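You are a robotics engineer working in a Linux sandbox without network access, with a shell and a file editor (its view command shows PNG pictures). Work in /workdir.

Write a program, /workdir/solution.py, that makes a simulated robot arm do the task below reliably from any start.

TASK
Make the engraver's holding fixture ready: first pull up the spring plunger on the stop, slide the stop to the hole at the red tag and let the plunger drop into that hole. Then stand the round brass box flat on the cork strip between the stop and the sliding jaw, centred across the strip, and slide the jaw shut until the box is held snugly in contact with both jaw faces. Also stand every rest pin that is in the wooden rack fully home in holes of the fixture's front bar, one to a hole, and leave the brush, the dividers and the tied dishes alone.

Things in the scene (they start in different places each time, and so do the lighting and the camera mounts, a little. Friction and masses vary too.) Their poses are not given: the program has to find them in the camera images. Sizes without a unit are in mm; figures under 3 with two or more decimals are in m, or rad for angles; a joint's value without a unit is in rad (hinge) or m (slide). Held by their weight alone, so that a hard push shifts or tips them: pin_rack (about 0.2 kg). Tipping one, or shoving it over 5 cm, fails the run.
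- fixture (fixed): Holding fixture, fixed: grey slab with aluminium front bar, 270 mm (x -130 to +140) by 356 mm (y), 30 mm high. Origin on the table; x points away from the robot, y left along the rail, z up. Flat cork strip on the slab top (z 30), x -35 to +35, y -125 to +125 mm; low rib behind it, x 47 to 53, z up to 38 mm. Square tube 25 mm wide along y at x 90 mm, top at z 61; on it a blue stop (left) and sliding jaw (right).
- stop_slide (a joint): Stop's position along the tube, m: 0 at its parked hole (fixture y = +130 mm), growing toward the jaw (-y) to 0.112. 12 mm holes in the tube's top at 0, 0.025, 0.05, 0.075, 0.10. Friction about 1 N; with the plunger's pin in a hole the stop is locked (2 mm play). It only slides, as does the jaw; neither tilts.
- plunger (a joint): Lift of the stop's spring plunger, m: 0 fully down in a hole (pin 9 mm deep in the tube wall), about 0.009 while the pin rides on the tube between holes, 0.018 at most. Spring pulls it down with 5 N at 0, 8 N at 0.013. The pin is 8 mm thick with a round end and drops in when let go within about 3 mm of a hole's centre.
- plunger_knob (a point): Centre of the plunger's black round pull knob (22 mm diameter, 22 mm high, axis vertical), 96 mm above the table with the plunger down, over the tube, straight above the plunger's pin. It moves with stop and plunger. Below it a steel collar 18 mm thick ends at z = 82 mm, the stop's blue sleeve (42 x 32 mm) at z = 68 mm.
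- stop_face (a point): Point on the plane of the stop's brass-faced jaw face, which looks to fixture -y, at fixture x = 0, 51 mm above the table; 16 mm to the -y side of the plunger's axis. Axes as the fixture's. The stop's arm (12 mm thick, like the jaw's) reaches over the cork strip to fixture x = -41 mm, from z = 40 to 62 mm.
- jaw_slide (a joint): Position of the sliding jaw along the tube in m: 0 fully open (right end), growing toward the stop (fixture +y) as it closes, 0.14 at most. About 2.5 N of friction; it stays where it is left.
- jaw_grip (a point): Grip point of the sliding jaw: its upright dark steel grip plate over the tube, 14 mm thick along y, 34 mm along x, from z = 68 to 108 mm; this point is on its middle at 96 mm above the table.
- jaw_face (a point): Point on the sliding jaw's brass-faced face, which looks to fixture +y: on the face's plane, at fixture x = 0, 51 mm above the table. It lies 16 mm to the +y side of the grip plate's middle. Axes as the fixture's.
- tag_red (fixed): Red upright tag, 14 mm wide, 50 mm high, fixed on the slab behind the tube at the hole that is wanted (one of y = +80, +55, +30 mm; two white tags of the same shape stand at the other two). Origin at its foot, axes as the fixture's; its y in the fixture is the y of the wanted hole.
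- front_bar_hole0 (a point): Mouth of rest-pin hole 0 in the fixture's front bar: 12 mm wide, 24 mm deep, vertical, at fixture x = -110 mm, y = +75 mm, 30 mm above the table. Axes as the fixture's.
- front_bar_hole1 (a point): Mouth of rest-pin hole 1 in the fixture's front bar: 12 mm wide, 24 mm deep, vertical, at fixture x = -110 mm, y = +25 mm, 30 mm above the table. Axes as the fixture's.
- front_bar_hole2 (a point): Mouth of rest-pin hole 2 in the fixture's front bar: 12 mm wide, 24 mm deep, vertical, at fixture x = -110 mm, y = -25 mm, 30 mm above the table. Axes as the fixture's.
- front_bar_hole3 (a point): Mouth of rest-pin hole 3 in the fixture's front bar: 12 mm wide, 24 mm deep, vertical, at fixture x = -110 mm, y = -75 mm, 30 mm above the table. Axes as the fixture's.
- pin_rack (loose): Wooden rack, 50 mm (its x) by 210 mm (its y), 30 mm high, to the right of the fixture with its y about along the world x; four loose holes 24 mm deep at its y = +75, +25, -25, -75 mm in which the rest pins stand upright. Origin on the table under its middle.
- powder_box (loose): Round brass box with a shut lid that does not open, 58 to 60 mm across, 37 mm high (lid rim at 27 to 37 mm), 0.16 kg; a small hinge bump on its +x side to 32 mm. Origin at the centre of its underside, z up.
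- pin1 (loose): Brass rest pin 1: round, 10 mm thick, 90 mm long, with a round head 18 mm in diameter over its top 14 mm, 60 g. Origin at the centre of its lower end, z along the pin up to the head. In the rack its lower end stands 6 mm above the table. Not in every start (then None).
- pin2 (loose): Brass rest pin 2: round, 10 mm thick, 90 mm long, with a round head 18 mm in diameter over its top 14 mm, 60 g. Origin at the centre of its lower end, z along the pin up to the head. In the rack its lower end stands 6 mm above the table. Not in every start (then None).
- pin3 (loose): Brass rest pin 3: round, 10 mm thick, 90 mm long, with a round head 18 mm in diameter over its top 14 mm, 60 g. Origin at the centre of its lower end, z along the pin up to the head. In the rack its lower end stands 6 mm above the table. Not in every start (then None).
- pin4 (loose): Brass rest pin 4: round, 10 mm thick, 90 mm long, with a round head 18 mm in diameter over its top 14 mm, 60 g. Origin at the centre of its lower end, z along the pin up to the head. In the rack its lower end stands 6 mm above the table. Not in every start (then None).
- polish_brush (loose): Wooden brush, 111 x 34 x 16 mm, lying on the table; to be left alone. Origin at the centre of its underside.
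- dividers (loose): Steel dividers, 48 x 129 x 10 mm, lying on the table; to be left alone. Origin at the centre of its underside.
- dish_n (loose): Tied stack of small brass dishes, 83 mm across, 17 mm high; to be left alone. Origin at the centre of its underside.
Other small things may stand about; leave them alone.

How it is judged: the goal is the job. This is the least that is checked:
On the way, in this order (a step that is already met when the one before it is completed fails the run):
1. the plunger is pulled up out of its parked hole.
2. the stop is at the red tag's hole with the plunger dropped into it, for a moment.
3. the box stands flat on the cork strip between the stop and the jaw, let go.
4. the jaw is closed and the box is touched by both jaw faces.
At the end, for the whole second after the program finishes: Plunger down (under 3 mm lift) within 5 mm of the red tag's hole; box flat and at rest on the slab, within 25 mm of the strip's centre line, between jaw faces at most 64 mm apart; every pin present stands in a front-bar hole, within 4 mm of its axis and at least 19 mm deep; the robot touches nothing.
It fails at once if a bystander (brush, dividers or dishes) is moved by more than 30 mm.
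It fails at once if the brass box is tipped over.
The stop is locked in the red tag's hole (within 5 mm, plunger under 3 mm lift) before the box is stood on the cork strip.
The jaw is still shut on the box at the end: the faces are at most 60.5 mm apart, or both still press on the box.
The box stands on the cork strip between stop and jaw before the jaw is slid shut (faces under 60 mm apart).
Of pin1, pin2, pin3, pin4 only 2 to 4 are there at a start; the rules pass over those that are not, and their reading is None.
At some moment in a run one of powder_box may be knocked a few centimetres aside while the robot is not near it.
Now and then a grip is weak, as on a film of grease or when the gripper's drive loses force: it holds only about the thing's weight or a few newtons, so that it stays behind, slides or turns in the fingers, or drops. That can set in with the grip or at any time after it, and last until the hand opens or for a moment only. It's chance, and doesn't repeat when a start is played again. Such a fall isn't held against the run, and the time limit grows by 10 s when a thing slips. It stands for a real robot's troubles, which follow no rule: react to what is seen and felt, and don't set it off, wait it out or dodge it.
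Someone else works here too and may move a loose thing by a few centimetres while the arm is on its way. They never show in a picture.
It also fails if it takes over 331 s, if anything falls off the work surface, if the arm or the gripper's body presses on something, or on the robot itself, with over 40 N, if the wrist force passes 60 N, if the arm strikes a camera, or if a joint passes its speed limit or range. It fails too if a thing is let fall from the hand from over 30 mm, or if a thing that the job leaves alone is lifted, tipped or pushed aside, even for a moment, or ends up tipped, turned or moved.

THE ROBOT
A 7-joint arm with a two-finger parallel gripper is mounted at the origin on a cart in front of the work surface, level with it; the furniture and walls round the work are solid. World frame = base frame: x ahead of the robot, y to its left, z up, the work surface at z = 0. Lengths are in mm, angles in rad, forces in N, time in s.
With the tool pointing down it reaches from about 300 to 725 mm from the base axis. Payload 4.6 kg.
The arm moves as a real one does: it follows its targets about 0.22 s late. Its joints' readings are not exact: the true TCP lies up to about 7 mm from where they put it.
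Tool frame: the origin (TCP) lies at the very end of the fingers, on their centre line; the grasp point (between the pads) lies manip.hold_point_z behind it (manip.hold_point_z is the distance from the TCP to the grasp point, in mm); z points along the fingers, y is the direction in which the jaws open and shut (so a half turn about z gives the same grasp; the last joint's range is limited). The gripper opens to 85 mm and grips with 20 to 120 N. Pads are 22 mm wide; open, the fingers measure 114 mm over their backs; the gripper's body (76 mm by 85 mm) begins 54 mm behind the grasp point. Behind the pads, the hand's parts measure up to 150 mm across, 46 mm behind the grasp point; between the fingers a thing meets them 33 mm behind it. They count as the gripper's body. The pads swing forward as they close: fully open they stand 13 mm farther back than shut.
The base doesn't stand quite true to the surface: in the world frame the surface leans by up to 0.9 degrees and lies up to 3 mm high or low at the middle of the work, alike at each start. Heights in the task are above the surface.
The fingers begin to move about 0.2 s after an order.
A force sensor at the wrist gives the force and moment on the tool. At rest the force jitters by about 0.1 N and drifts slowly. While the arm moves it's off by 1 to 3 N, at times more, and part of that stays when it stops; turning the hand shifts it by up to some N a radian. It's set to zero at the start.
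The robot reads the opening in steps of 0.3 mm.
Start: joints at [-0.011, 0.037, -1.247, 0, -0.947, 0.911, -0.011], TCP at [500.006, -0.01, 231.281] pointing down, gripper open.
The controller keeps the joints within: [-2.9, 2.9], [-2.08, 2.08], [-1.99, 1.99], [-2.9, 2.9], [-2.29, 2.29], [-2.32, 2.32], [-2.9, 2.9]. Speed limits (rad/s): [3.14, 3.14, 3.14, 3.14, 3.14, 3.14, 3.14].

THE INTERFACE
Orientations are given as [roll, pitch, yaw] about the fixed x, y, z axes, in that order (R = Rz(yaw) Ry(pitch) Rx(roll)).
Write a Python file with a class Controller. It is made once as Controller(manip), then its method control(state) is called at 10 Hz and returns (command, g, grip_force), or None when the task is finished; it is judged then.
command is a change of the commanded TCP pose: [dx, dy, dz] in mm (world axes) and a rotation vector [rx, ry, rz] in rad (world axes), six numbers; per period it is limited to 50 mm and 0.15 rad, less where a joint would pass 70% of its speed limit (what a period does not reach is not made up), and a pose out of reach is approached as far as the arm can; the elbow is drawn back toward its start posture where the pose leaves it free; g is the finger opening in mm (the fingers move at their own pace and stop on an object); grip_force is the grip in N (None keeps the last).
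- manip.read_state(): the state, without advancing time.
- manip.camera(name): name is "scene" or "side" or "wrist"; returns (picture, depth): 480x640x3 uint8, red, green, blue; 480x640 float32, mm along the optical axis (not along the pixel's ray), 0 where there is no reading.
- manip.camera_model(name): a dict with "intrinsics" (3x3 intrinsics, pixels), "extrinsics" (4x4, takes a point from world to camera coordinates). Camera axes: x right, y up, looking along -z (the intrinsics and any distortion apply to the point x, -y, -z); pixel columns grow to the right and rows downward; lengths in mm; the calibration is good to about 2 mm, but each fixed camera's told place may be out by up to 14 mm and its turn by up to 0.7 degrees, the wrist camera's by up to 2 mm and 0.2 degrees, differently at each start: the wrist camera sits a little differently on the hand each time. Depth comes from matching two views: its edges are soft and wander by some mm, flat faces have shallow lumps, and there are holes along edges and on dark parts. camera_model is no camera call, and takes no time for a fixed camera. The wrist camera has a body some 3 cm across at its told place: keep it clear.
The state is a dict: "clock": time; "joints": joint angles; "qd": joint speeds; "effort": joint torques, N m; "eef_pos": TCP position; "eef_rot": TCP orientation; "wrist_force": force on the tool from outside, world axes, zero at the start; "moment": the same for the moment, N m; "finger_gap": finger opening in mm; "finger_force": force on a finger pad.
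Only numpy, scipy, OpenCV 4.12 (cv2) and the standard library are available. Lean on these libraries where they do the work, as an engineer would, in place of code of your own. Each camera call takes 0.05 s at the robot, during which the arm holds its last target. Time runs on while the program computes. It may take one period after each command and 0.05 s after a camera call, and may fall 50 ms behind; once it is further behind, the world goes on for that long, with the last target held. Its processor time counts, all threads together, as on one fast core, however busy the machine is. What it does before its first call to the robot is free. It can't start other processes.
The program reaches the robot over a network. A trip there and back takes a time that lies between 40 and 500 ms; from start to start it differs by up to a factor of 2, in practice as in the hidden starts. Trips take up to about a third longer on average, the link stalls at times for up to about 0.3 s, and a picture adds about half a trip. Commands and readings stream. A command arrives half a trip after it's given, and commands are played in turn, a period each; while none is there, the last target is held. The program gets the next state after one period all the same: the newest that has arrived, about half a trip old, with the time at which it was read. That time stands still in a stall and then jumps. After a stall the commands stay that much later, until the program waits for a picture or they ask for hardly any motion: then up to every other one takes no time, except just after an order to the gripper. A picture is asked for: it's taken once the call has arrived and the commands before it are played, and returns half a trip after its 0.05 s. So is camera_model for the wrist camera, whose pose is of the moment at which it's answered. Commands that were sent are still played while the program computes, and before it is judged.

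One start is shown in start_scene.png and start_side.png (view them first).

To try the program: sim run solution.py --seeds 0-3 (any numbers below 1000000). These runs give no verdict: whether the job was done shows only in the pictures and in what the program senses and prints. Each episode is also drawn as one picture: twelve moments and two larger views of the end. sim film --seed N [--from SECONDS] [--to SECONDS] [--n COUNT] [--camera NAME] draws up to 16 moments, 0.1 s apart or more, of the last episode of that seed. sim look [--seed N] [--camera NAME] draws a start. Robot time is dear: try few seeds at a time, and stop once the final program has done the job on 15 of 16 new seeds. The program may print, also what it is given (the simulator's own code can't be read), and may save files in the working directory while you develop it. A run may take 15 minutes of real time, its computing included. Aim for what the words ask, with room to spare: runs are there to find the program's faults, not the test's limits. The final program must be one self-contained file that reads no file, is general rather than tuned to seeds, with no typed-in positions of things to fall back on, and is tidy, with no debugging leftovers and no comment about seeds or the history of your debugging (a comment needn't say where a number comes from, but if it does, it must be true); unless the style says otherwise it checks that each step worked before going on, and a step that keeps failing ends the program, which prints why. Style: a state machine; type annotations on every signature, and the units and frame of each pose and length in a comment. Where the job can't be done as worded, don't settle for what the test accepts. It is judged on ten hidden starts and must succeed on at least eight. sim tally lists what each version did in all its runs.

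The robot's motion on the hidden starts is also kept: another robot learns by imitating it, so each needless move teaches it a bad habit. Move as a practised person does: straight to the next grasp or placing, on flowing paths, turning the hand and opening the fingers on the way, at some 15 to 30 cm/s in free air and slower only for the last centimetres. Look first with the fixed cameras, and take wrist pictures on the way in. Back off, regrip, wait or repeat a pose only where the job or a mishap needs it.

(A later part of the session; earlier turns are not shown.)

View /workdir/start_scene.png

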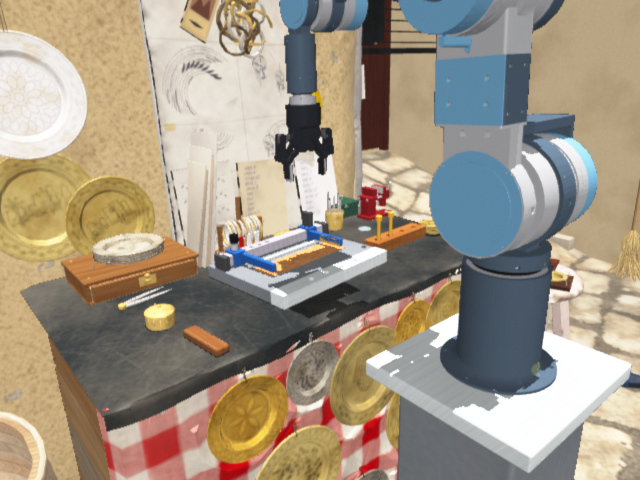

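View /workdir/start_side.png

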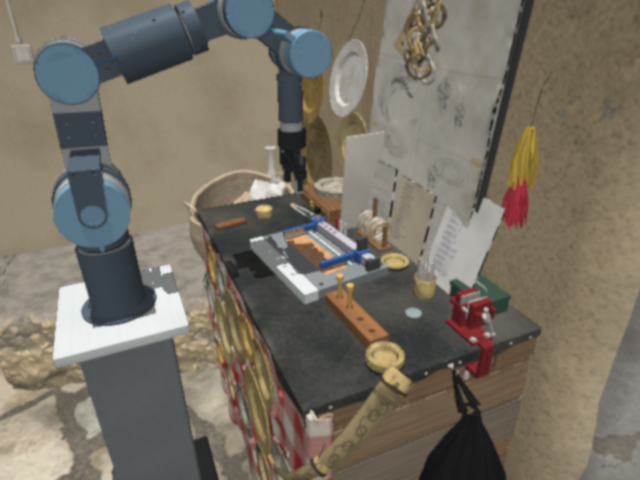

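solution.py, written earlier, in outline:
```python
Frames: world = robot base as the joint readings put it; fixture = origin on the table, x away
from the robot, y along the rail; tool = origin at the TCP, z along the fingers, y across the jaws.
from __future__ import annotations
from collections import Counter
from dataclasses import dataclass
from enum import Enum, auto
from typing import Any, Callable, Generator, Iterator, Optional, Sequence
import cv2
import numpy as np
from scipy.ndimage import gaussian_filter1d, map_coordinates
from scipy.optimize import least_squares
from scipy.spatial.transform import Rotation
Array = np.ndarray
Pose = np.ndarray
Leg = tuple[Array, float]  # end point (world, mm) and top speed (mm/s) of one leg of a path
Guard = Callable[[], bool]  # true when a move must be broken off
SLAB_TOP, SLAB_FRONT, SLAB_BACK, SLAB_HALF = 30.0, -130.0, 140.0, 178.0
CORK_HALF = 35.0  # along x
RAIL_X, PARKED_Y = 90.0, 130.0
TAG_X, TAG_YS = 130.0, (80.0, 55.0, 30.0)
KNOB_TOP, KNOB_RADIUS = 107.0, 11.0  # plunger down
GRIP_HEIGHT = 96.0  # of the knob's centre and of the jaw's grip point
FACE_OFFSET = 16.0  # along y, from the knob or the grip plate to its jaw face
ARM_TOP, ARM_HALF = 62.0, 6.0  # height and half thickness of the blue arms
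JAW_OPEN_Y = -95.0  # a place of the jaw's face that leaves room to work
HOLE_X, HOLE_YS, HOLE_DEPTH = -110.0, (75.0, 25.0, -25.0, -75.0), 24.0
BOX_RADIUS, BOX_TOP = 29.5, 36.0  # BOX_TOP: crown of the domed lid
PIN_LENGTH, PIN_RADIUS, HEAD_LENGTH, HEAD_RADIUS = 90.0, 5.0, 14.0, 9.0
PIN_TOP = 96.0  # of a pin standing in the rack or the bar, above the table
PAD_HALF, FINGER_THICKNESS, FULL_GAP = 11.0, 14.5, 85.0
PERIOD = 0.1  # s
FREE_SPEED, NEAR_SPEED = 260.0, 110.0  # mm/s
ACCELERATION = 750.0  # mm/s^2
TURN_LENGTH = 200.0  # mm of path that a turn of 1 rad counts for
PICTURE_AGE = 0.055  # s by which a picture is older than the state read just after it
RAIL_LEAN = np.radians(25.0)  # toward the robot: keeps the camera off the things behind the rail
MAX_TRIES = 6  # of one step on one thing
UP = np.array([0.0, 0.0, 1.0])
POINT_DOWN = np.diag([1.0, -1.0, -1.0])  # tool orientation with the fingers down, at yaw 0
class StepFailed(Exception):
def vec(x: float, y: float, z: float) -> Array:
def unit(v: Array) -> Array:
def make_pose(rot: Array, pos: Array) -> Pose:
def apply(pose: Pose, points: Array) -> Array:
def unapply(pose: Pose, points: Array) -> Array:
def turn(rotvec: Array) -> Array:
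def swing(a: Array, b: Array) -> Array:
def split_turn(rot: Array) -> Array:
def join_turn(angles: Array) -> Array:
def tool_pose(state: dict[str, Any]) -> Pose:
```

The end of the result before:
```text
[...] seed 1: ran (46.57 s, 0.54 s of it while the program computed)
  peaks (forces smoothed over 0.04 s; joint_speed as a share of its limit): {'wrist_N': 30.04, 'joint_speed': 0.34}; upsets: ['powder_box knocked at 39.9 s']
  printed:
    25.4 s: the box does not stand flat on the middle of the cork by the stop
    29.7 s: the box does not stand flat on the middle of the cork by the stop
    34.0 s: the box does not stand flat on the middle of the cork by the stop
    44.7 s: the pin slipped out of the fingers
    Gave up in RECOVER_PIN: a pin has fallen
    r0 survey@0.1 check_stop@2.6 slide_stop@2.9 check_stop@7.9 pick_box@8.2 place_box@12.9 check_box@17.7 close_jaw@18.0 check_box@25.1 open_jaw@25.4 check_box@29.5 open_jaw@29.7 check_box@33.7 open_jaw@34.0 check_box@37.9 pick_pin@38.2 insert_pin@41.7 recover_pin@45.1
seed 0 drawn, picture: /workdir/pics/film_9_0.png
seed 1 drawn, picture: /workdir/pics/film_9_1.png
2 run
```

```bash
cd /workdir; cat > show.py <<'E'
import sys,pickle
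from solution import *
np.set_printoptions(precision=1,suppress=True,linewidth=170)
def load(n):
    log,pics=pickle.load(open(f'data/r{n}.pkl','rb'))
    return log,[(p[0],p[1],View(*p[2:7]),p[7]) for p in pics]
if __name__=='__main__':
    log,pics=load(sys.argv[1]);t0,t1=(float(sys.argv[2]),float(sys.argv[3])) if len(sys.argv)>2 else (0,999)
    ims=[]
    for k,(n,t,v,f) in enumerate(pics):
        if t0<=t<=t1:
            im=v.rgb[...,::-1].copy();cv2.putText(im,'%d %s %.1f'%(k,n,t),(5,20),0,.7,(0,255,0),2);ims.append(im)
    while len(ims)%3: ims.append(0*ims[0])
    if ims: cv2.imwrite(sys.argv[4] if len(sys.argv)>4 else 'a.png',np.vstack([np.hstack(ims[i:i+3]) for i in range(0,len(ims),3)]))
E
cat > tr.py <<'E'
from show import *
log,_=pickle.load(open(f'data/r{sys.argv[1]}.pkl','rb'))
for n,st,T,g,F in log:
    if float(sys.argv[2])<=st['clock']<=float(sys.argv[3]): print(n[:9],'%.2f'%st['clock'],T[:3,3],st['eef_pos']-T[:3,3],'F',F,g,round(st['finger_gap'],1),round(st['finger_force']))
E
python3 show.py 1 0 35 a.png; python3 show.py 0 12 50 b.png; python3 tr.py 1 12 16; python3 tr.py 1 25.5 29; python3 tr.py 0 40 45
```

View /workdir/a.png

View /workdir/b.png

```text
pick_box 12.07 [543.1 343.4  24.3] [ 1.5  1.2 32. ] F [ 0.5  0.2 -0.1] 85.0 84.9 0
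pick_box 12.16 [543.2 343.4  16.4] [ 0.6  0.8 32.7] F [ 0.2  0.6 -0.6] 85.0 84.9 0
pick_box 12.26 [543.2 343.4  12.6] [ 0.   0.5 28.2] F [ 0.2  1.1 -0.1] 85.0 84.9 0
pick_box 12.37 [543.2 343.4  12.6] [-0.1  0.4 19.6] F [ 0.3  0.6 -0.6] 45.0 84.9 0
pick_box 12.46 [543.2 343.4  12.6] [-0.1  0.4 12.7] F [-0.4  0.8 -0. ] 45.0 84.9 0
pick_box 12.57 [543.2 343.4  12.6] [-0.2  0.4  6. ] F [ 0.1  1.2 -0.6] 45.0 84.9 0
pick_box 12.66 [543.2 343.4  12.6] [-0.2  0.3  2.8] F [0.4 0.4 0. ] 45.0 84.9 0
pick_box 12.76 [543.2 343.4  12.6] [0.  0.2 1.4] F [0.1 0.3 0. ] 45.0 72.9 0
pick_box 12.86 [543.2 343.4  12.6] [0.2 0.2 0.8] F [ 0.6 -0.2  0.7] 45.0 58.5 1
place_box 12.96 [543.2 343.4  16.2] [ 0.5  0.4 -2.4] F [-3.3 -0.8 22.2] 45.0 55.3 32
place_box 13.07 [543.  343.5  27. ] [  0.8   0.3 -13.2] F [-3.2 -1.3 22.2] 45.0 55.3 32
place_box 13.16 [542.8 343.5  45. ] [  1.2   0.3 -31.1] F [-2.9 -1.5 19.8] 45.0 55.3 33
place_box 13.26 [542.5 342.8  66. ] [  1.5   1.1 -51.7] F [ 0.8  0.5 -0.7] 45.0 55.0 37
place_box 13.36 [542.7 334.6  84.5] [  0.2   8.6 -66.6] F [ 0.3  0.3 -3.2] 45.0 55.0 37
place_box 13.44 [543.5 317.   94.4] [ -0.6  26.1 -67.6] F [-0.3  1.  -2.4] 45.0 55.0 37
place_box 13.57 [544.5 296.2  95.8] [ -1.4  46.9 -48.4] F [-0.3  1.2 -2.6] 45.0 55.0 37
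place_box 13.67 [545.8 271.3  95.3] [ -2.4  68.3 -29.7] F [ 0.3  1.2 -1.7] 45.0 55.0 37
place_box 13.76 [547.2 245.9  94.9] [ -3.1  85.1 -15. ] F [-0.1  0.9 -1.3] 45.0 55.0 37
place_box 13.85 [548.5 220.5  94.5] [-3.5 96.6 -5.1] F [-0.6  0.9 -1. ] 45.0 55.0 37
place_box 13.97 [549.8 195.1  94.1] [-3.7 98.6  0.4] F [-1.   0.6 -0.5] 45.0 55.0 37
place_box 14.07 [551.2 169.7  93.7] [ -3.8 100.9   2.3] F [ 0.1  1.3 -0.9] 45.0 55.0 37
place_box 14.17 [552.5 144.3  93.3] [ -3.8 101.7   3. ] F [-0.5  0.9 -1.2] 45.0 55.0 37
place_box 14.26 [553.8 118.9  92.8] [ -4.  104.2   3.3] F [-0.4 -0.8 -2.9] 45.0 55.0 37
place_box 14.37 [555.1  93.5  92.4] [ -3.9 102.2   3.3] F [-1.1 -0.6 -1.9] 45.0 55.0 37
place_box 14.45 [556.5  68.1  92. ] [ -4.1 106.5   3.4] F [-1.  -0.5 -2.5] 45.0 55.0 37
place_box 14.56 [557.8  42.7  91.6] [ -4.  104.4   3.4] F [-0.5 -1.3 -1.9] 45.0 55.0 37
place_box 14.65 [559.1  18.4  91.2] [ -4.1 105.4   3.4] F [-1.6 -1.9 -1.5] 45.0 55.0 37
place_box 14.77 [560.    0.6  90.9] [-3.5 93.7  3.2] F [-1.2 -1.3 -0.7] 45.0 55.0 37
place_box 14.85 [560.5  -9.5  90.7] [-3.  82.6  3. ] F [-2.  -1.9 -2.6] 45.0 55.0 37
place_box 14.97 [560.8 -13.9  90.6] [-1.8 58.   2.5] F [-1.8 -2.5 -1.4] 45.0 55.0 37
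place_box 15.04 [560.8 -13.9  90.6] [-1.  41.2  2.2] F [-2.1 -3.  -2.1] 45.0 55.0 37
place_box 15.17 [560.8 -13.9  90.6] [-0.5 19.4  2. ] F [-1.9 -2.2 -1.9] 45.0 55.0 37
place_box 15.26 [560.8 -13.9  90.6] [-0.5  9.5  1.7] F [-1.6 -3.  -2.2] 45.0 55.0 37
place_box 15.37 [560.8 -13.9  90.6] [-0.2  3.7  1.2] F [0. 0. 0.] 85.0 55.0 37
place_box 15.69 [560.8 -13.9  90.6] [0.2 0.4 0.5] F [ 0.   0.  -0.2] 85.0 55.0 37
place_box 15.79 [560.8 -13.9  90.6] [0.2 0.2 0.5] F [ 0.4  0.3 -0.1] 85.0 55.0 37
place_box 15.90 [560.8 -13.9  90.6] [0.2 0.1 0.3] F [0.2 0.1 0.3] 85.0 57.4 2
pick_box 15.99 [559.9 -16.4  92.6] [ 1.2  2.6 -1.6] F [0.  0.1 1.8] 85.0 70.2 0
close_jaw 25.57 [ 657.6 -103.8   91.2] [-0.   0.2  9.9] F [ 6.1  3.5 -0.1] 0.0 37.9 0
close_jaw 25.67 [ 657.6 -103.8   91.2] [0.  0.2 5.1] F [5.4 3.7 0.1] 0.0 37.9 0
close_jaw 25.77 [ 657.6 -103.8   91.2] [0.1 0.1 2.3] F [5.9 3.8 0.3] 0.0 35.5 0
close_jaw 25.78 [ 657.6 -103.8   91.2] [0.1 0.1 2. ] F [5.9 4.1 0. ] 0.0 33.4 0
close_jaw 25.78 [ 657.6 -103.8   91.2] [0.1 0.1 2. ] F [5.9 4.1 0. ] 0.0 33.4 0
close_jaw 26.07 [ 657.5 -100.2   91.2] [ 0.5 -3.8  1.1] F [-7.2  5.1 16.2] 0.0 13.6 29
close_jaw 26.17 [657.2 -91.6  91.2] [  0.8 -12.4   1.2] F [-10.1   5.9  19.6] 0.0 13.6 29
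close_jaw 26.27 [656.9 -82.8  91.1] [  1.1 -21.2   1.2] F [-12.3   5.7  21.8] 0.0 13.6 30
close_jaw 26.38 [656.6 -74.   91. ] [  1.4 -30.    1.3] F [-11.7   1.7  21.4] 0.0 13.6 30
close_jaw 26.47 [656.3 -65.2  91. ] [  1.6 -37.3   1.4] F [-7.3  0.2 18.7] 0.0 13.6 29
close_jaw 26.55 [656.  -56.6  90.9] [  1.9 -42.1   1.4] F [-10.1   0.2  18.9] 0.0 13.6 29
close_jaw 26.68 [655.9 -53.1  90.9] [  1.8 -37.    1.4] F [-11.2   0.9  19.7] 0.0 13.6 29
close_jaw 26.77 [655.9 -52.3  90.9] [  1.7 -30.4   1.4] F [-10.3  -0.   18.9] 0.0 13.6 29
close_jaw 26.88 [655.8 -51.4  90.9] [  1.5 -22.    1.4] F [-9.7  0.6 18.7] 0.0 13.6 29
close_jaw 26.92 [655.8 -50.5  90.9] [  1.5 -19.3   1.4] F [-8.6  1.1 18.1] 0.0 13.6 29
close_jaw 26.92 [655.8 -49.6  90.9] [  1.5 -20.2   1.4] F [-8.6  1.1 18.1] 0.0 13.6 29
close_jaw 27.17 [655.7 -48.7  90.9] [ 1.2 -7.3  1.3] F [-6.3  0.8 16.6] 0.0 13.6 29
close_jaw 27.27 [655.7 -47.9  90.9] [ 1.2 -6.2  1.3] F [-5.6  1.1 16.4] 0.0 13.6 29
close_jaw 27.38 [655.7 -47.   90.8] [ 1.2 -5.7  1.3] F [-5.   1.  15.9] 0.0 13.6 29
close_jaw 27.47 [655.6 -46.1  90.8] [ 1.2 -5.7  1.3] F [-4.3  1.1 15.9] 0.0 13.6 29
close_jaw 27.55 [655.6 -45.2  90.8] [ 1.2 -5.8  1.3] F [-3.6  1.  15.3] 0.0 13.6 29
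close_jaw 27.68 [655.6 -44.3  90.8] [ 1.2 -5.5  1.3] F [-2.7  1.1 14.8] 0.0 13.6 28
close_jaw 27.77 [655.6 -43.4  90.8] [ 1.2 -5.6  1.3] F [-1.6  0.9 14.8] 0.0 13.6 28
close_jaw 27.88 [655.5 -42.6  90.8] [ 1.2 -5.6  1.4] F [-1.  -0.5 14.2] 0.0 13.6 28
close_jaw 27.97 [655.5 -41.7  90.8] [ 1.2 -5.7  1.4] F [-0.2 -0.6 13.5] 0.0 13.6 28
close_jaw 28.07 [655.5 -40.8  90.8] [ 1.3 -5.9  1.4] F [ 0.  -3.2 13.8] 0.0 13.6 28
close_jaw 28.18 [655.4 -40.1  90.8] [ 1.3 -6.1  1.4] F [ 0.4 -6.2 12.8] 0.0 13.6 28
close_jaw 28.27 [655.4 -40.1  90.8] [ 1.3 -5.8  1.4] F [ 0.5 -9.1 11.9] 36.0 13.6 28
close_jaw 28.37 [655.4 -40.1  90.8] [ 1.3 -5.4  1.4] F [  0.8 -12.8  11.8] 36.0 13.6 28
close_jaw 28.42 [655.4 -40.1  90.8] [ 1.3 -5.3  1.4] F [  0.9 -14.4  11.7] 36.0 13.6 28
close_jaw 28.42 [655.4 -40.1  90.8] [ 1.3 -5.3  1.4] F [  0.9 -14.4  11.7] 36.0 13.6 28
close_jaw 28.42 [655.4 -40.1  90.8] [ 1.3 -5.3  1.4] F [  0.9 -14.4  11.7] 36.0 13.6 28
close_jaw 28.77 [655.4 -40.1  94.1] [ 1.  -2.3 -2.6] F [5.4 3.5 0.1] 36.0 25.6 0
close_jaw 28.87 [655.3 -40.  103.8] [  1.   -0.9 -12.7] F [5.6 3.9 0.1] 36.0 35.8 0
close_jaw 28.98 [655.  -39.9 119.2] [  1.   -0.4 -28.2] F [5.8 4.  0.1] 36.0 36.0 0
pick_pin 40.04 [ 558.5 -256.6  134.2] [0.5 3.3 3.5] F [0. 0. 0.] 36.0 36.0 0
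pick_pin 40.44 [ 557.5 -255.7  125.5] [ 1.7 -1.  12.1] F [-0.3  0.1 -0.1] 36.0 36.0 0
pick_pin 40.54 [ 556.6 -254.8  115.8] [ 2.6 -2.  21.8] F [-0.1  0.3 -0.3] 36.0 36.0 0
pick_pin 40.64 [ 556.3 -254.6  108.3] [ 2.8 -2.3 28.9] F [ 0.  -0.1  0.1] 36.0 36.0 0
pick_pin 40.74 [ 556.3 -254.6  101.1] [ 2.5 -2.2 32.5] F [ 0.3 -0.  -0.1] 36.0 36.0 0
pick_pin 40.84 [ 556.5 -254.6   93.8] [ 1.4 -1.6 33. ] F [-0.1  0.1  0.1] 36.0 36.0 0
pick_pin 40.94 [ 556.6 -254.7   86.6] [ 0.4 -1.  32.7] F [-0.3 -0.4  0.6] 36.0 36.0 0
pick_pin 41.03 [ 556.7 -254.7   79.4] [ 0.  -0.6 33.5] F [0.5 0.  0.3] 36.0 36.0 0
pick_pin 41.14 [ 556.8 -254.8   76.3] [-0.  -0.3 28.8] F [ 0.1 -0.   0.2] 36.0 36.0 0
pick_pin 41.23 [ 556.8 -254.8   76.3] [-0.  -0.1 22.2] F [ 0.1 -0.4 -0.2] 4.0 36.0 0
pick_pin 41.34 [ 556.8 -254.8   76.3] [ 0.1 -0.  14.4] F [ 0.4 -0.3  0.3] 4.0 36.0 0
pick_pin 41.44 [ 556.8 -254.8   76.3] [0.1 0.  7.9] F [-0.  -0.2  0.4] 4.0 36.0 0
pick_pin 41.46 [ 556.8 -254.8   76.3] [0.1 0.  7. ] F [-0.  -0.5  0.8] 4.0 36.0 0
pick_pin 41.64 [ 556.8 -254.8   76.3] [0.2 0.  1.7] F [-0.1 -0.1 -0.6] 4.0 28.8 0
insert_pi 41.74 [ 556.7 -254.7   79.7] [ 0.4 -0.1 -2.4] F [-0.2 -0.3  5.4] 4.0 16.8 23
insert_pi 41.84 [ 556.5 -254.6   90. ] [  0.8  -0.3 -12.6] F [-0.2  0.   5.8] 4.0 16.8 23
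insert_pi 41.93 [ 556.3 -254.5  105.1] [  1.2  -0.5 -27.8] F [-0.3  0.2  7.3] 4.0 16.8 23
insert_pi 42.03 [ 556.  -254.3  120.3] [  1.5  -0.7 -43. ] F [-0.1  0.3  7.6] 4.0 16.8 23
insert_pi 42.14 [ 553.6 -249.5  134.1] [  3.9  -5.5 -56.5] F [-0.1 -0.4 -0.8] 4.0 16.8 23
insert_pi 42.23 [ 548.1 -237.2  139.7] [  8.6 -17.5 -58.9] F [-0.4 -0.4 -1.1] 4.0 16.8 23
insert_pi 42.33 [ 541.2 -221.9  138.9] [ 15.3 -32.7 -47.5] F [ 0.9 -0.  -0.9] 4.0 16.8 23
insert_pi 42.44 [ 531.9 -200.9  137.4] [ 24.7 -53.5 -31.4] F [-0.2 -0.5 -0.7] 4.0 16.8 23
insert_pi 42.54 [ 521.8 -178.3  135.7] [ 33.8 -74.  -15.9] F [0.3 0.2 0.3] 4.0 16.8 23
insert_pi 42.64 [ 511.7 -155.7  134. ] [ 41.4 -90.2  -3.1] F [ 0.7 -1.2 -0.2] 4.0 16.8 23
insert_pi 42.74 [ 501.7 -133.   132.4] [  46.  -101.2    4.2] F [ 0.1 -0.   0.6] 4.0 16.8 23
insert_pi 42.84 [ 491.6 -110.4  130.7] [  49.3 -107.9    7.5] F [ 0.7 -0.9 -0.6] 4.0 16.8 23
insert_pi 42.93 [481.5 -87.7 129.1] [  51.6 -112.7    9. ] F [-0.2 -0.7 -1.4] 4.0 16.8 23
insert_pi 43.04 [471.4 -65.1 127.4] [  51.6 -112.2    9.6] F [ 0.6 -0.9 -0.4] 4.0 16.8 23
insert_pi 43.13 [461.3 -42.5 125.7] [  52.8 -114.5   10. ] F [-0.7 -0.3 -0.9] 4.0 16.8 23
insert_pi 43.24 [452.  -19.6 123.8] [  51.3 -113.1   10.3] F [-0.3 -0.2 -1.2] 4.0 16.8 23
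insert_pi 43.33 [446.4   4.4 120.7] [  47.7 -116.3   11.9] F [-0.7  0.  -0.5] 4.0 16.8 23
insert_pi 43.42 [443.9  27.4 116.9] [  40.9 -118.6   14.1] F [-0.7 -0.8 -0.5] 4.0 16.8 23
insert_pi 43.52 [442.2  44.2 114.1] [  32.5 -112.8   15.2] F [-1.5  0.6 -0.4] 4.0 16.8 23
insert_pi 43.64 [441.2  54.3 112.4] [ 22.1 -96.3  14.8] F [ 0.1 -0.6  0.3] 4.0 16.8 23
insert_pi 43.73 [440.9  57.7 111.8] [ 15.  -78.5  13.1] F [-0.5 -0.3  0. ] 4.0 16.8 23
insert_pi 43.84 [440.9  57.7 111.8] [  8.9 -53.7   9.8] F [-0.3  0.8 -1.1] 4.0 16.8 23
insert_pi 43.93 [440.9  57.7 111.8] [  5.5 -34.9   6.9] F [-0.4  0.1 -0.2] 4.0 16.8 23
insert_pi 44.04 [440.9  57.7 111.8] [  2.7 -17.7   4.1] F [-0.3  0.9 -0.5] 4.0 16.8 23
insert_pi 44.13 [440.9  57.7 111.8] [ 1.  -8.6  2.4] F [-0.1  0.5 -0.9] 4.0 16.8 23
insert_pi 44.24 [440.9  57.7 111.8] [ 0.2 -3.4  1.2] F [-0.3  0.1 -0.6] 4.0 16.8 23
insert_pi 44.32 [440.9  57.7 111.8] [ 0.2 -1.8  0.9] F [-0.1 -0.1 -0.9] 4.0 16.8 23
insert_pi 44.41 [440.9  57.7 111.8] [ 0.1 -0.9  0.6] F [0. 0. 0.] 36.0 16.8 23
insert_pi 44.84 [440.9  57.7 111.8] [ 0.4 -0.1  0.2] F [-0.  0.  0.] 36.0 16.8 23
insert_pi 44.93 [440.9  57.7 111.8] [ 0.4 -0.   0.2] F [ 0.  -0.1 -0. ] 36.0 16.8 23
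```

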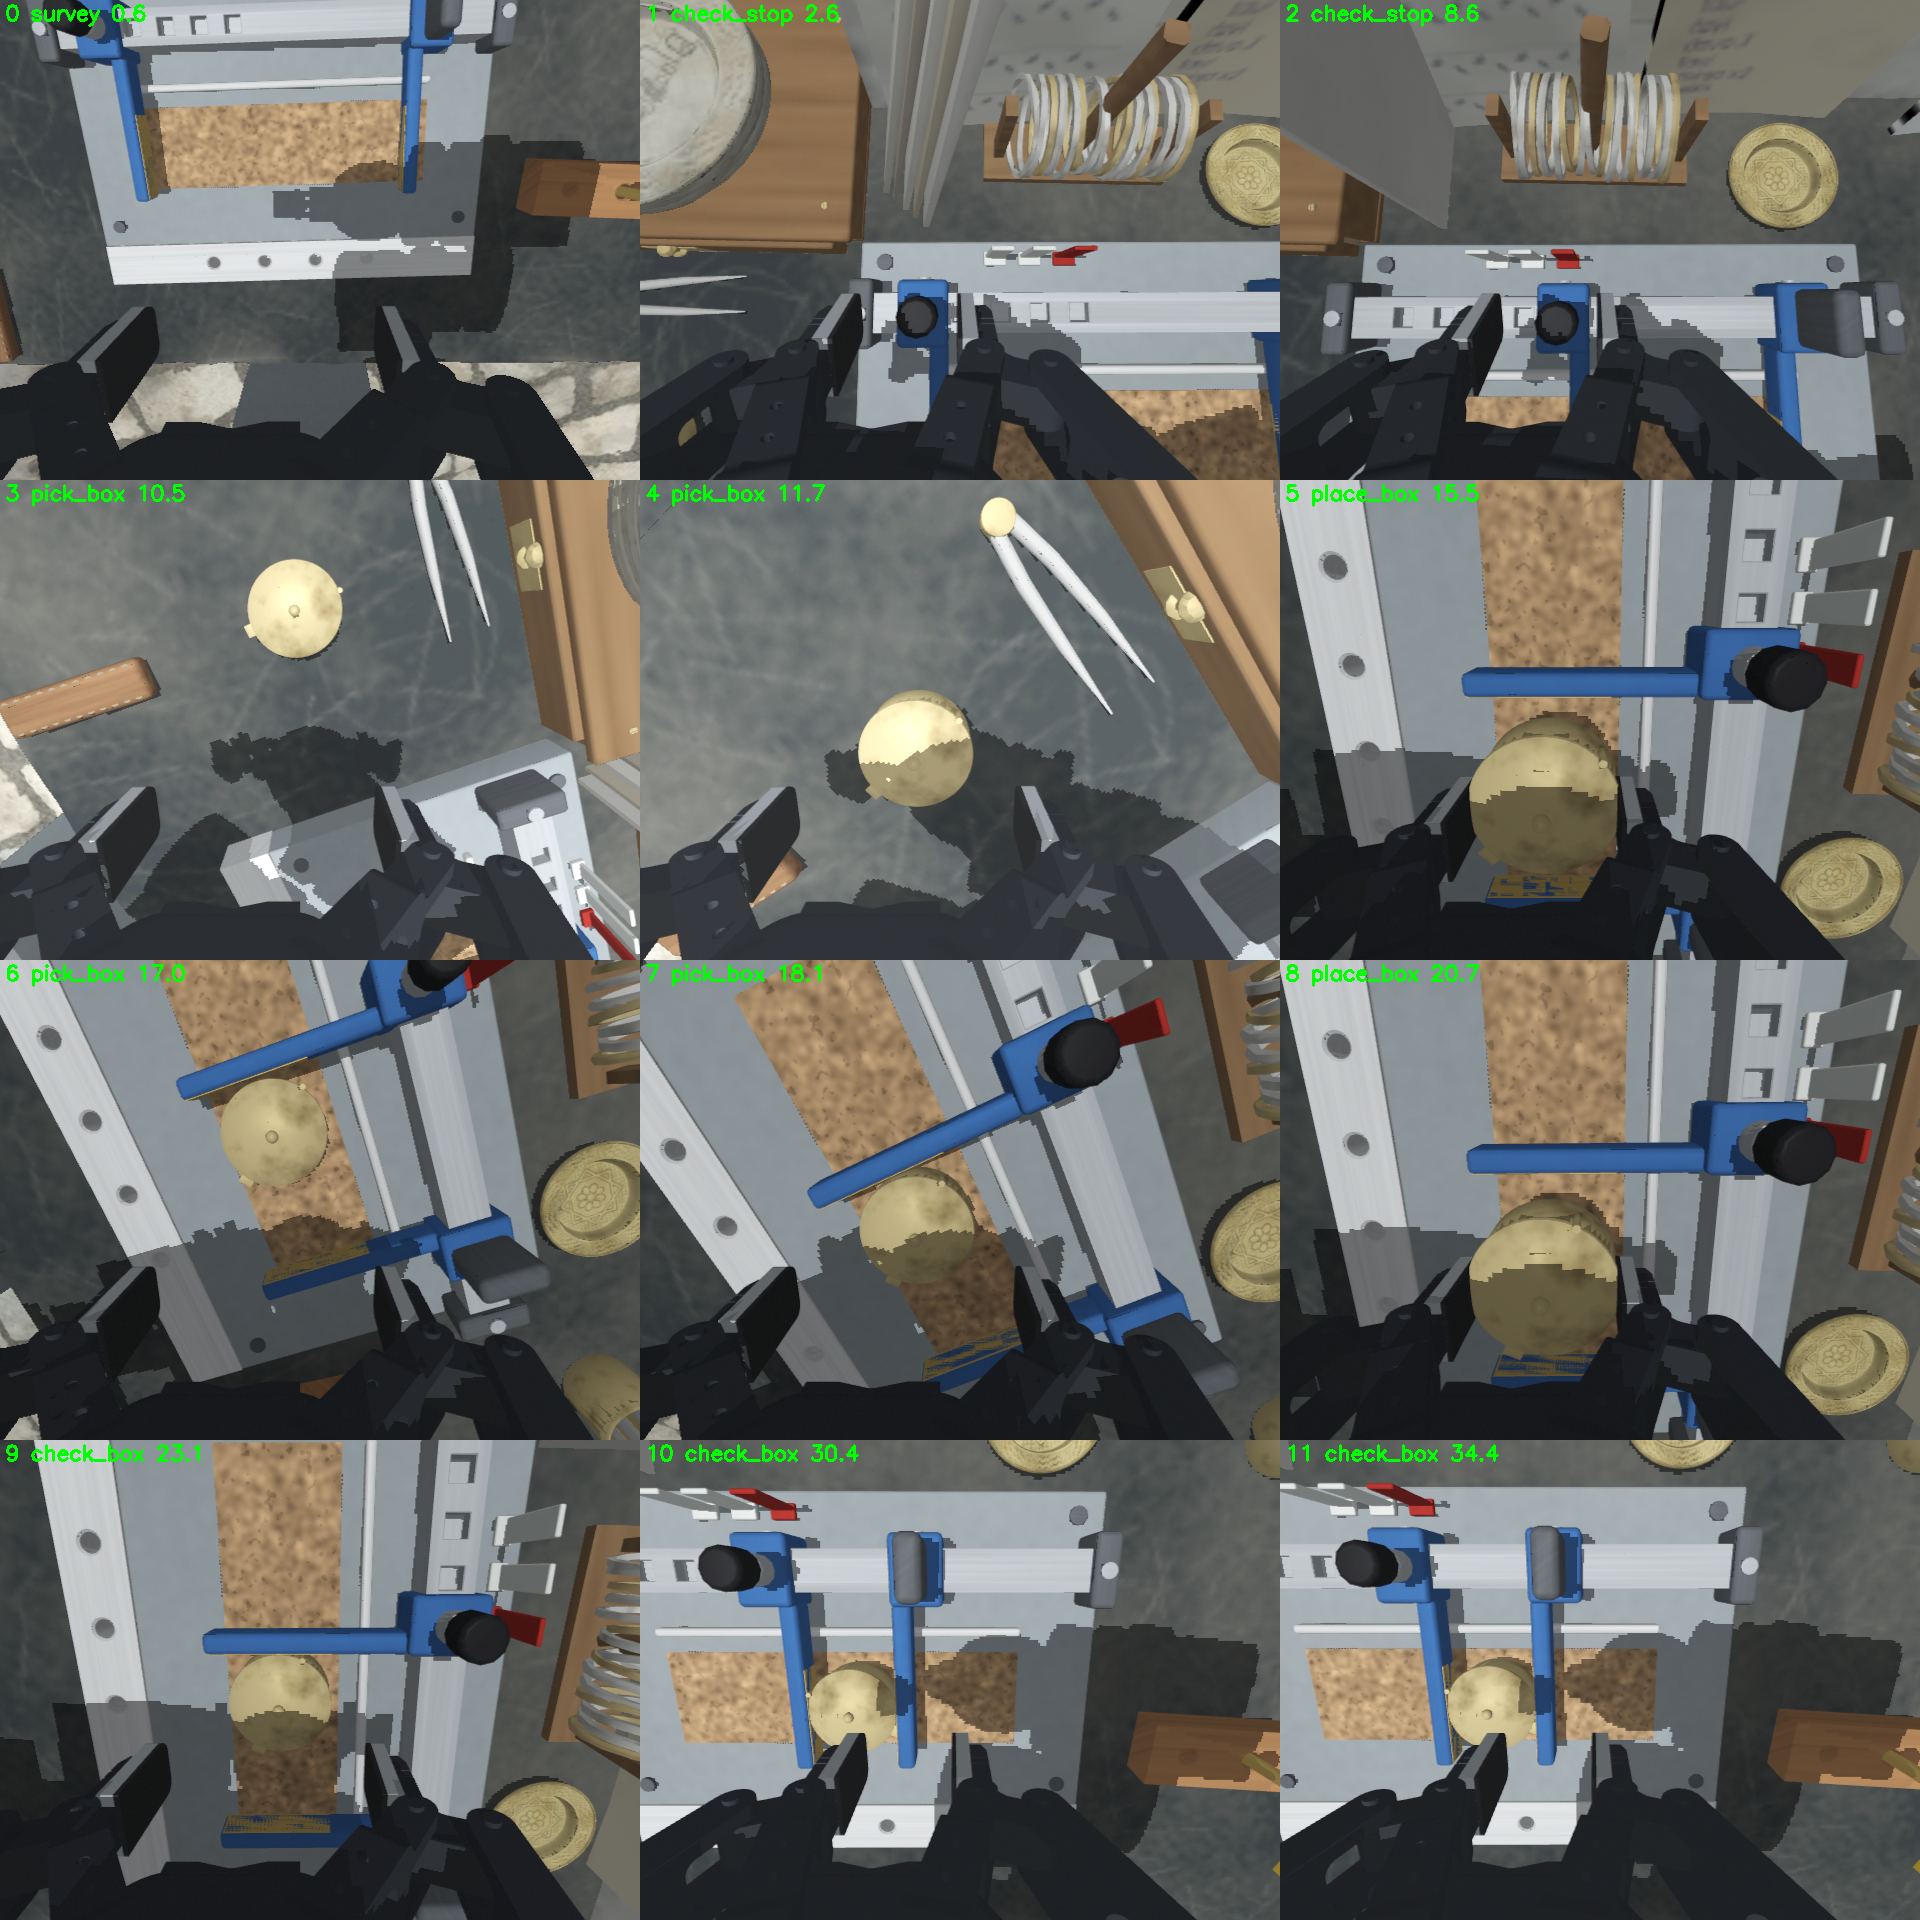

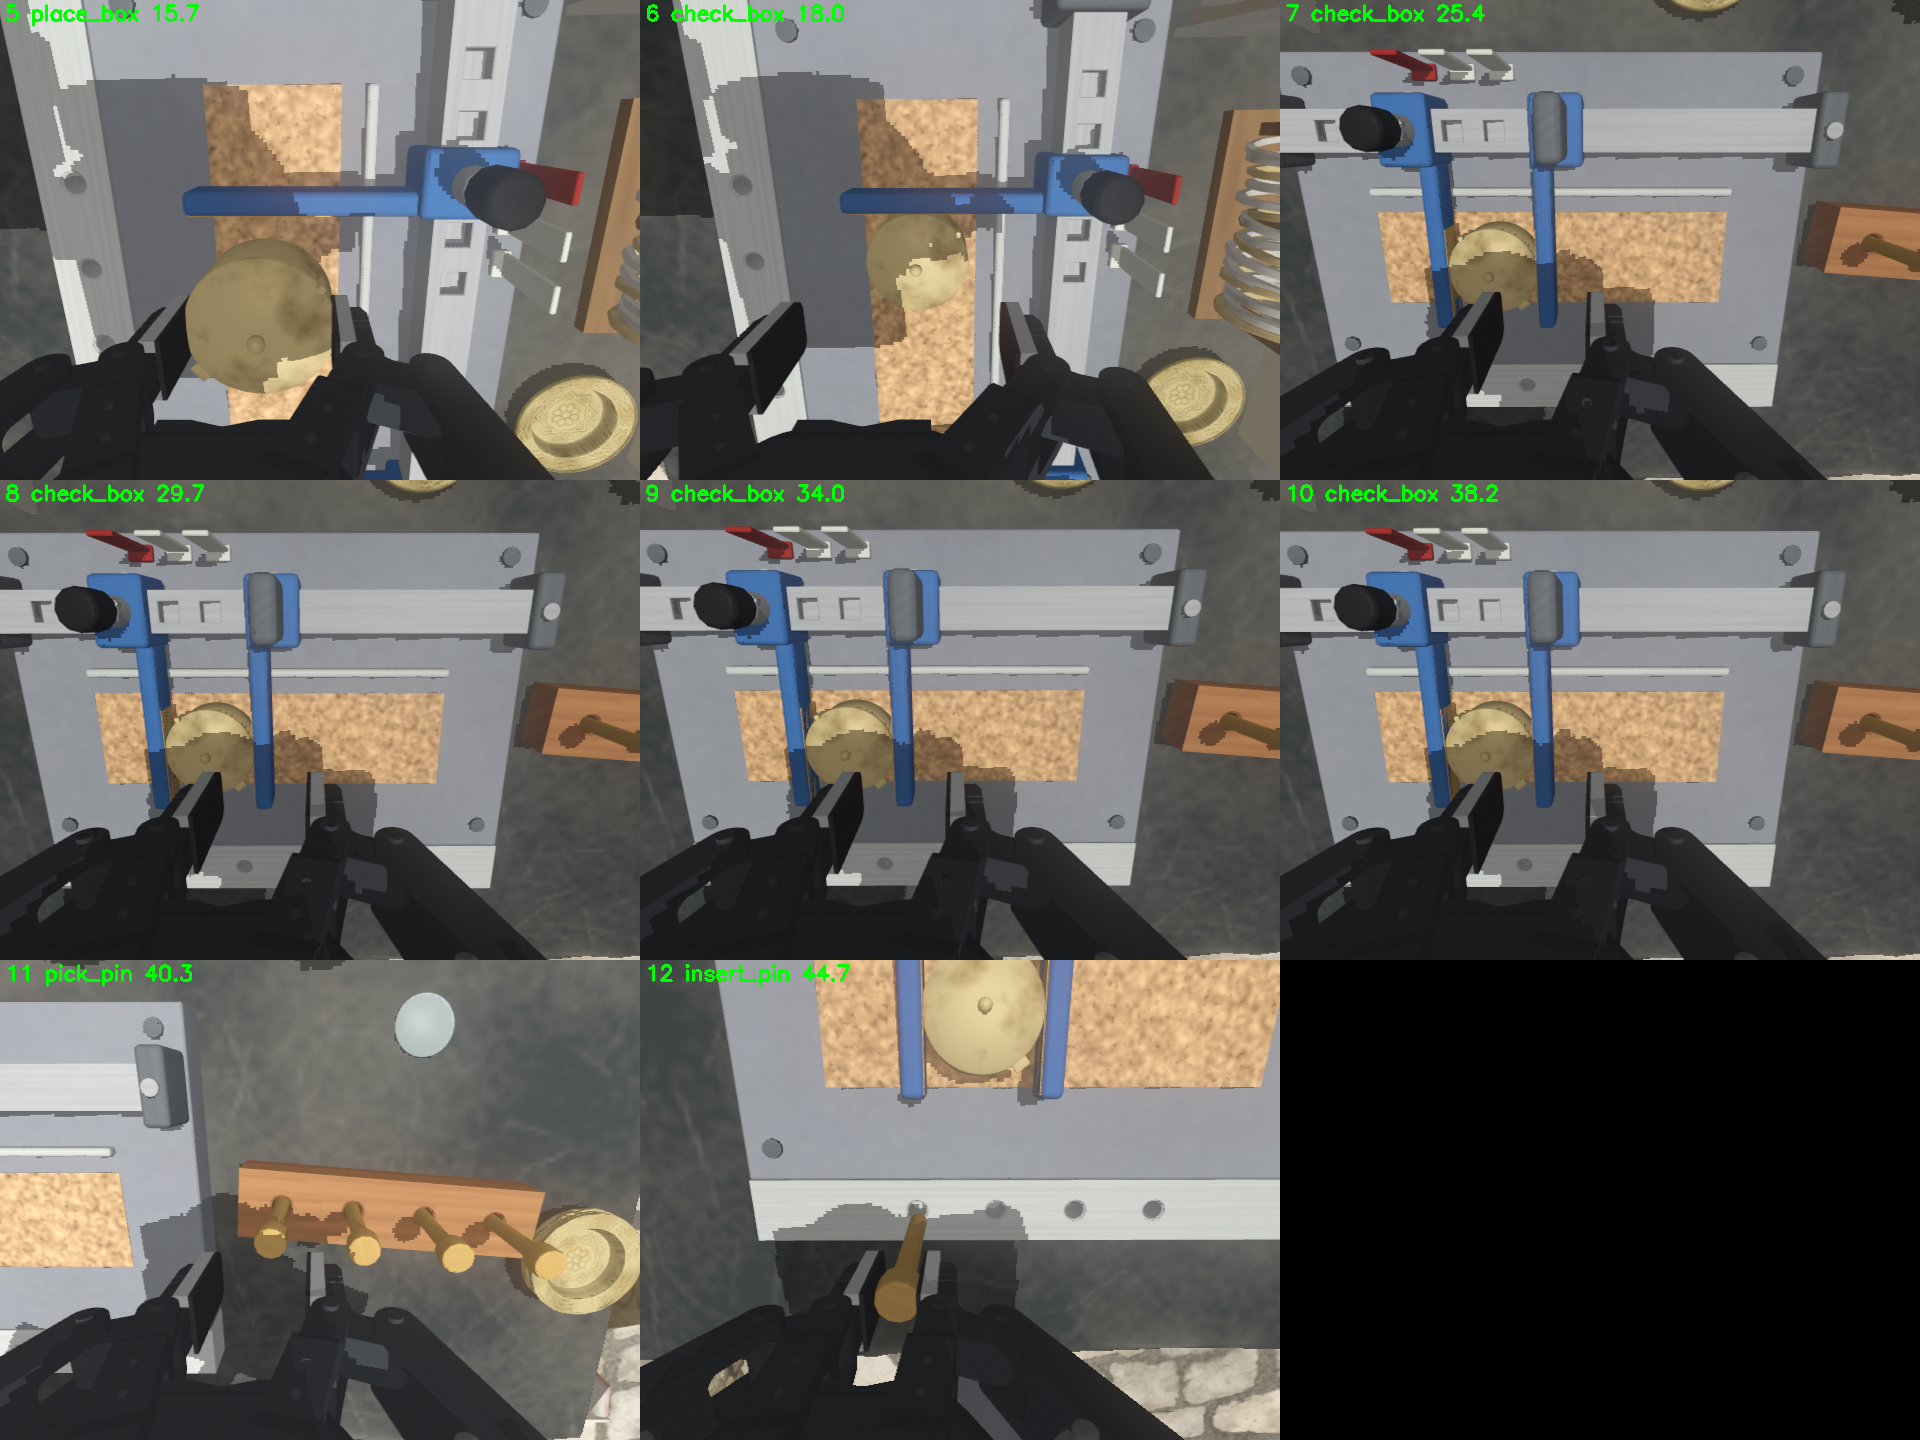

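```bash
cd /workdir; cat > t2.py <<'E'
from show import *
np.set_printoptions(precision=2,suppress=True,linewidth=170)
for r,sy in ((1,14),(0,64)):
    log,pics=load(r)
    for k,(n,t,v,f) in enumerate(pics):
        if k==0: continue
        f=refine_fixture(v,f);s=''
        if 'stop' in n: s=find_knob(v,f)
        if 'box' in n:
            x,y,z=cv2.split(P:=v.in_frame(f));m=v.brass&v.measured&(np.hypot(x,y-sy+30)<45)&(z>50)
            if m.sum()>500:
                top=np.percentile(z[m],90);u=P[m&(z>top-14)];s=(find_faces(v,f,sy),top,fit_circle(u[:,:2],29.5),np.ptp(np.percentile(u[:,:2],[.5,99.5],axis=0),axis=0))
        print(r,k,n,f[:3,3],np.degrees(f[1,0]).round(2),s)
print(pics[12][2].rgb[340,255],pics[12][2].rgb[290,270],pics[11][2].rgb[290,365],pics[11][2].rgb[230,390],pics[12][2].rgb[60,330],pics[12][2].rgb[60,500])
E
python3 t2.py; python3 tr.py 0 3 7.6
```

```text
1 1 check_stop [560.5    8.19   5.16] 1.88 [ 89.28 129.32 107.29]
1 2 check_stop [559.36   7.06   5.01] 1.94 [ 90.08  30.49 107.16]
1 3 pick_box [561.32   7.16   4.54] 1.88 
1 4 pick_box [561.32   7.16   4.54] 1.88 
1 5 place_box [559.21   7.03   4.27] 1.72 ((15.322130584716795, -95.47965087890626), np.float32(112.54397), (array([  2.91, -18.34]), 3.3857653515941877), array([54.31, 55.36]))
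1 6 pick_box [558.87   6.48   4.59] 1.88 ((15.071734771728515, -99.39953323364259), np.float32(66.29441), (array([ -1.66, -16.99]), 15.053268272875926), array([56.14, 59.57]))
1 7 pick_box [559.37   6.54   4.38] 1.83 ((16.404505844116212, -98.5172348022461), np.float32(66.34175), (array([ -2.32, -18.  ]), 10.206765439542465), array([56. , 56.8]))
1 8 place_box [559.28   6.52   4.23] 1.65 ((16.638254241943358, -95.37521896362304), np.float32(112.6101), (array([ -0.44, -19.76]), 2.8330580753886703), array([54.28, 57.45]))
1 9 check_box [559.38   6.5    4.43] 1.88 ((16.445279426574707, -98.7144288635254), np.float32(66.31285), (array([ -1.15, -16.85]), 13.757752651379114), array([54.81, 58.76]))
1 10 check_box [556.55   6.87   4.41] 1.86 ((15.882558517456054, -41.161331787109376), np.float32(66.49658), (array([-21.28, -12.27]), 20.168738469966755), array([56.91, 57.86]))
1 11 check_box [561.92   6.97   3.81] 1.87 ((15.95541816711426, -41.23793601989746), np.float32(66.524025), (array([ -6.45, -25.39]), 19.264566018309353), array([54.85, 57.85]))
1 12 check_box [559.8    6.88   4.05] 1.88 ((15.921387519836426, -41.11712699890137), np.float32(66.594765), (array([ -4.17, -21.89]), 17.463199447738038), array([56.18, 58.  ]))
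1 13 check_box [559.57   6.95   4.1 ] 1.87 ((15.932883682250974, -41.08999908447265), np.float32(66.51185), (array([ -6.6 , -23.57]), 17.148801330821406), array([54.08, 57.83]))
1 14 check_box [558.05   6.83   4.23] 1.87 ((15.914889335632324, -41.13358184814453), np.float32(66.50842), (array([-20.2 , -11.95]), 20.62987233835092), array([56.88, 58.06]))
0 1 check_stop [552.74 -18.44   6.43] -0.61 [ 89.49 130.21 106.91]
0 2 check_stop [552.02 -18.47   5.96] -0.66 [ 89.51  79.44 106.85]
0 3 pick_box [552.02 -18.47   5.96] -0.66 
0 4 pick_box [552.02 -18.47   5.96] -0.66 
0 5 place_box [552.19 -18.48   5.1 ] -0.67 ((64.4608854675293, None), np.float32(112.23017), (array([ 0.87, 29.74]), 3.0163599464942465), array([53.92, 55.18]))
0 6 check_box [552.06 -18.49   5.54] -0.67 ((64.38093811035156, None), np.float32(66.15329), (array([ 0.26, 35.58]), 2.94550492963947), array([55.63, 56.22]))
0 7 check_box [552.86 -19.53   4.95] -0.65 ((65.75616134643555, 8.741682822704316), np.float32(66.27104), (array([-7.25, 38.88]), 8.635829049598101), array([54.63, 56.33]))
0 8 check_box [550.65 -19.53   5.13] -0.69 ((65.85469879150389, 8.724578158855438), np.float32(66.3193), (array([-1.31, 44.31]), 7.577847184752165), array([53.63, 56.08]))
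0 9 check_box [551.67 -19.48   5.04] -0.67 ((65.79363021850585, 8.586647243499755), np.float32(66.376076), (array([-0.  , 38.24]), 5.75370819676742), array([54.45, 55.77]))
0 10 check_box [551.85 -19.47   5.03] -0.67 ((65.79479888916015, 8.602529215812684), np.float32(66.327), (array([ 0.06, 37.46]), 5.362831439539846), array([54.57, 55.76]))
0 11 pick_pin [548.99 -19.54   3.61] -0.65 
0 12 insert_pin [552.67 -17.93   6.08] -0.65 
[132 104  58] [103  81  48] [232 195 120] [211 155 107] [225 206 154] [212 172 126]
slide_sto 3.10 [648.2 111.4 121.8] [-0.5 -0.4 23.9] F [-0.4  0.  -0. ] 40.0 40.0 0
slide_sto 3.19 [648.4 111.5 114.6] [-0.2 -0.2 31. ] F [-0.  -0.1 -0. ] 40.0 40.0 0
slide_sto 3.30 [648.5 111.4 107.8] [ 0.2 -0.1 34. ] F [-0.3 -0.1 -0.2] 40.0 40.0 0
slide_sto 3.40 [648.6 111.4 101.1] [-0.1 -0.  34.2] F [ 0.  -0.3  0.4] 40.0 40.0 0
slide_sto 3.49 [648.6 111.4  94.3] [-0.1  0.1 33.8] F [-0.1 -0.3 -0.6] 40.0 40.0 0
slide_sto 3.58 [648.7 111.3  90.8] [-0.2  0.3 30.1] F [-0.4 -0.2 -0.9] 40.0 40.0 0
slide_sto 3.70 [648.7 111.3  90.8] [-0.1  0.5 21.7] F [-0.2 -0.3 -0.6] 8.0 40.0 0
slide_sto 3.80 [648.7 111.3  90.8] [ 0.   0.6 14.8] F [ 0.4 -0.1 -0.1] 8.0 40.0 0
slide_sto 3.89 [648.7 111.3  90.8] [0.1 0.4 8.9] F [-0.2 -0.2 -0.3] 8.0 40.0 0
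slide_sto 4.00 [648.7 111.3  90.8] [0.1 0.2 3.9] F [-0.2  0.2 -0.6] 8.0 40.0 0
slide_sto 4.10 [648.7 111.3  90.8] [0.1 0.1 1.8] F [-0.3  0.1 -0.6] 8.0 34.2 0
slide_sto 4.20 [648.6 111.4  93.5] [ 0.4  0.1 -1.5] F [-5.9 -0.6 10.4] 8.0 20.8 34
slide_sto 4.30 [648.6 111.4  97.8] [ 0.5  0.  -5.8] F [-8.2 -0.  11.1] 8.0 20.8 34
slide_sto 4.40 [648.5 111.4 102.2] [  0.6   0.  -10.2] F [-9.9 -0.9 13.4] 8.0 20.8 34
slide_sto 4.49 [648.5 111.4 104.8] [  0.7   0.  -12.9] F [-10.3  -0.6  12.9] 8.0 20.8 34
slide_sto 4.60 [648.5 111.4 104.8] [  0.2  -0.1 -12.6] F [ 1.2  0.9 -6.3] 8.0 20.8 32
slide_sto 4.70 [648.5 111.4 104.8] [  0.2  -0.3 -10.1] F [ 2.9  0.5 -7. ] 8.0 20.8 32
slide_sto 4.80 [648.5 111.4 104.8] [ 0.1 -0.5 -6. ] F [ 2.7  0.6 -7.1] 8.0 20.8 32
slide_sto 4.90 [648.5 111.4 104.8] [ 0.1 -0.4 -2.9] F [ 2.4 -0.8 -7.7] 8.0 20.8 32
slide_sto 5.00 [648.5 109.8 104.8] [ 0.1  1.2 -1.3] F [ 2.3 -1.4 -8.1] 8.0 20.8 32
slide_sto 5.07 [648.5 108.  104.9] [ 0.1  3.1 -0.7] F [ 2.4 -1.4 -8.3] 8.0 20.8 32
slide_sto 5.20 [648.5 105.9 104.9] [ 0.1  5.2 -0.2] F [ 2.4 -1.  -8.6] 8.0 20.8 32
slide_sto 5.30 [648.4 101.8 104.9] [ 0.2  9.3 -0. ] F [ 1.8  0.8 -8.6] 8.0 20.8 32
slide_sto 5.40 [648.4  97.6 104.9] [ 0.3 12.9  0.3] F [-0.6  0.9 -8.8] 8.0 20.8 32
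slide_sto 5.47 [648.3  93.4 105. ] [ 0.4 16.1  0.6] F [-1.3  1.2 -8.7] 8.0 20.8 32
slide_sto 5.58 [648.3  89.2 105. ] [ 0.3 18.   0.5] F [ 0.6  1.4 -8.2] 8.0 20.8 32
slide_sto 5.70 [648.2  85.  105. ] [ 0.3 18.6  0.3] F [-0.4  1.2 -8.5] 8.0 20.8 32
slide_sto 5.80 [648.2  80.8 105. ] [ 0.3 19.   0.2] F [-0.3  1.3 -8.2] 8.0 20.8 32
slide_sto 5.89 [648.1  76.6 105.1] [ 0.3 19.5  0.1] F [-1.   1.3 -8.5] 8.0 20.8 32
slide_sto 5.99 [648.1  72.4 105.1] [ 0.3 19.6  0.1] F [-1.7  0.9 -8.2] 8.0 20.8 32
slide_sto 6.09 [648.1  68.3 105.1] [ 0.3 19.6  0. ] F [-1.3  1.5 -8.2] 8.0 20.8 32
slide_sto 6.19 [648.   64.1 105.2] [ 0.3 19.6  0. ] F [-1.7  1.7 -8.3] 8.0 20.8 32
slide_sto 6.30 [648.   61.2 105.2] [ 0.2 17.9 -0. ] F [-2.   1.2 -8.4] 8.0 20.8 32
slide_sto 6.40 [648.   61.2 105.2] [ 0.2 13.7  0. ] F [-2.6  1.6 -7.9] 8.0 20.8 32
slide_sto 6.50 [648.   61.2 105.2] [0.1 9.6 0. ] F [-2.9  1.  -8.4] 8.0 20.8 32
slide_sto 6.59 [648.   61.2 105.2] [0.  5.9 0. ] F [-3.5  1.2 -8.3] 8.0 20.8 32
slide_sto 6.68 [648.   61.2 105.2] [0.  2.9 0. ] F [-4.1  0.7 -8.3] 8.0 20.8 32
slide_sto 6.80 [648.   61.2 105.2] [-0.   1.   0.1] F [-4.3  1.2 -8.9] 40.0 20.8 32
slide_sto 6.90 [648.   61.2 105.2] [-0.   0.3  0.1] F [-4.1  1.1 -8.6] 40.0 20.8 32
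slide_sto 7.00 [648.   61.2 105.2] [-0.   0.1  0.1] F [-3.8  1.2 -8.6] 40.0 20.8 32
slide_sto 7.09 [648.   61.2 105.2] [-0.1  0.   0.1] F [-3.5  1.1 -8.6] 40.0 20.8 32
slide_sto 7.19 [647.9  61.2 108.5] [ 0.4 -0.  -2.9] F [-0.9  0.3 -0.6] 40.0 25.6 0
slide_sto 7.30 [647.8  61.3 118.5] [  1.4  -0.  -12.2] F [-0.2 -0.1 -0.4] 40.0 39.5 0
slide_sto 7.39 [647.7  61.4 133.6] [  1.6  -0.2 -27.2] F [-0.2 -0.1 -0.3] 40.0 40.0 0
slide_sto 7.50 [647.5  61.5 143.6] [  1.3  -0.3 -37.3] F [-0.2  0.1 -0.2] 40.0 40.0 0
slide_sto 7.60 [647.5  61.5 147. ] [  1.2  -0.4 -38.1] F [-0.   0.1 -0.8] 40.0 40.0 0
```

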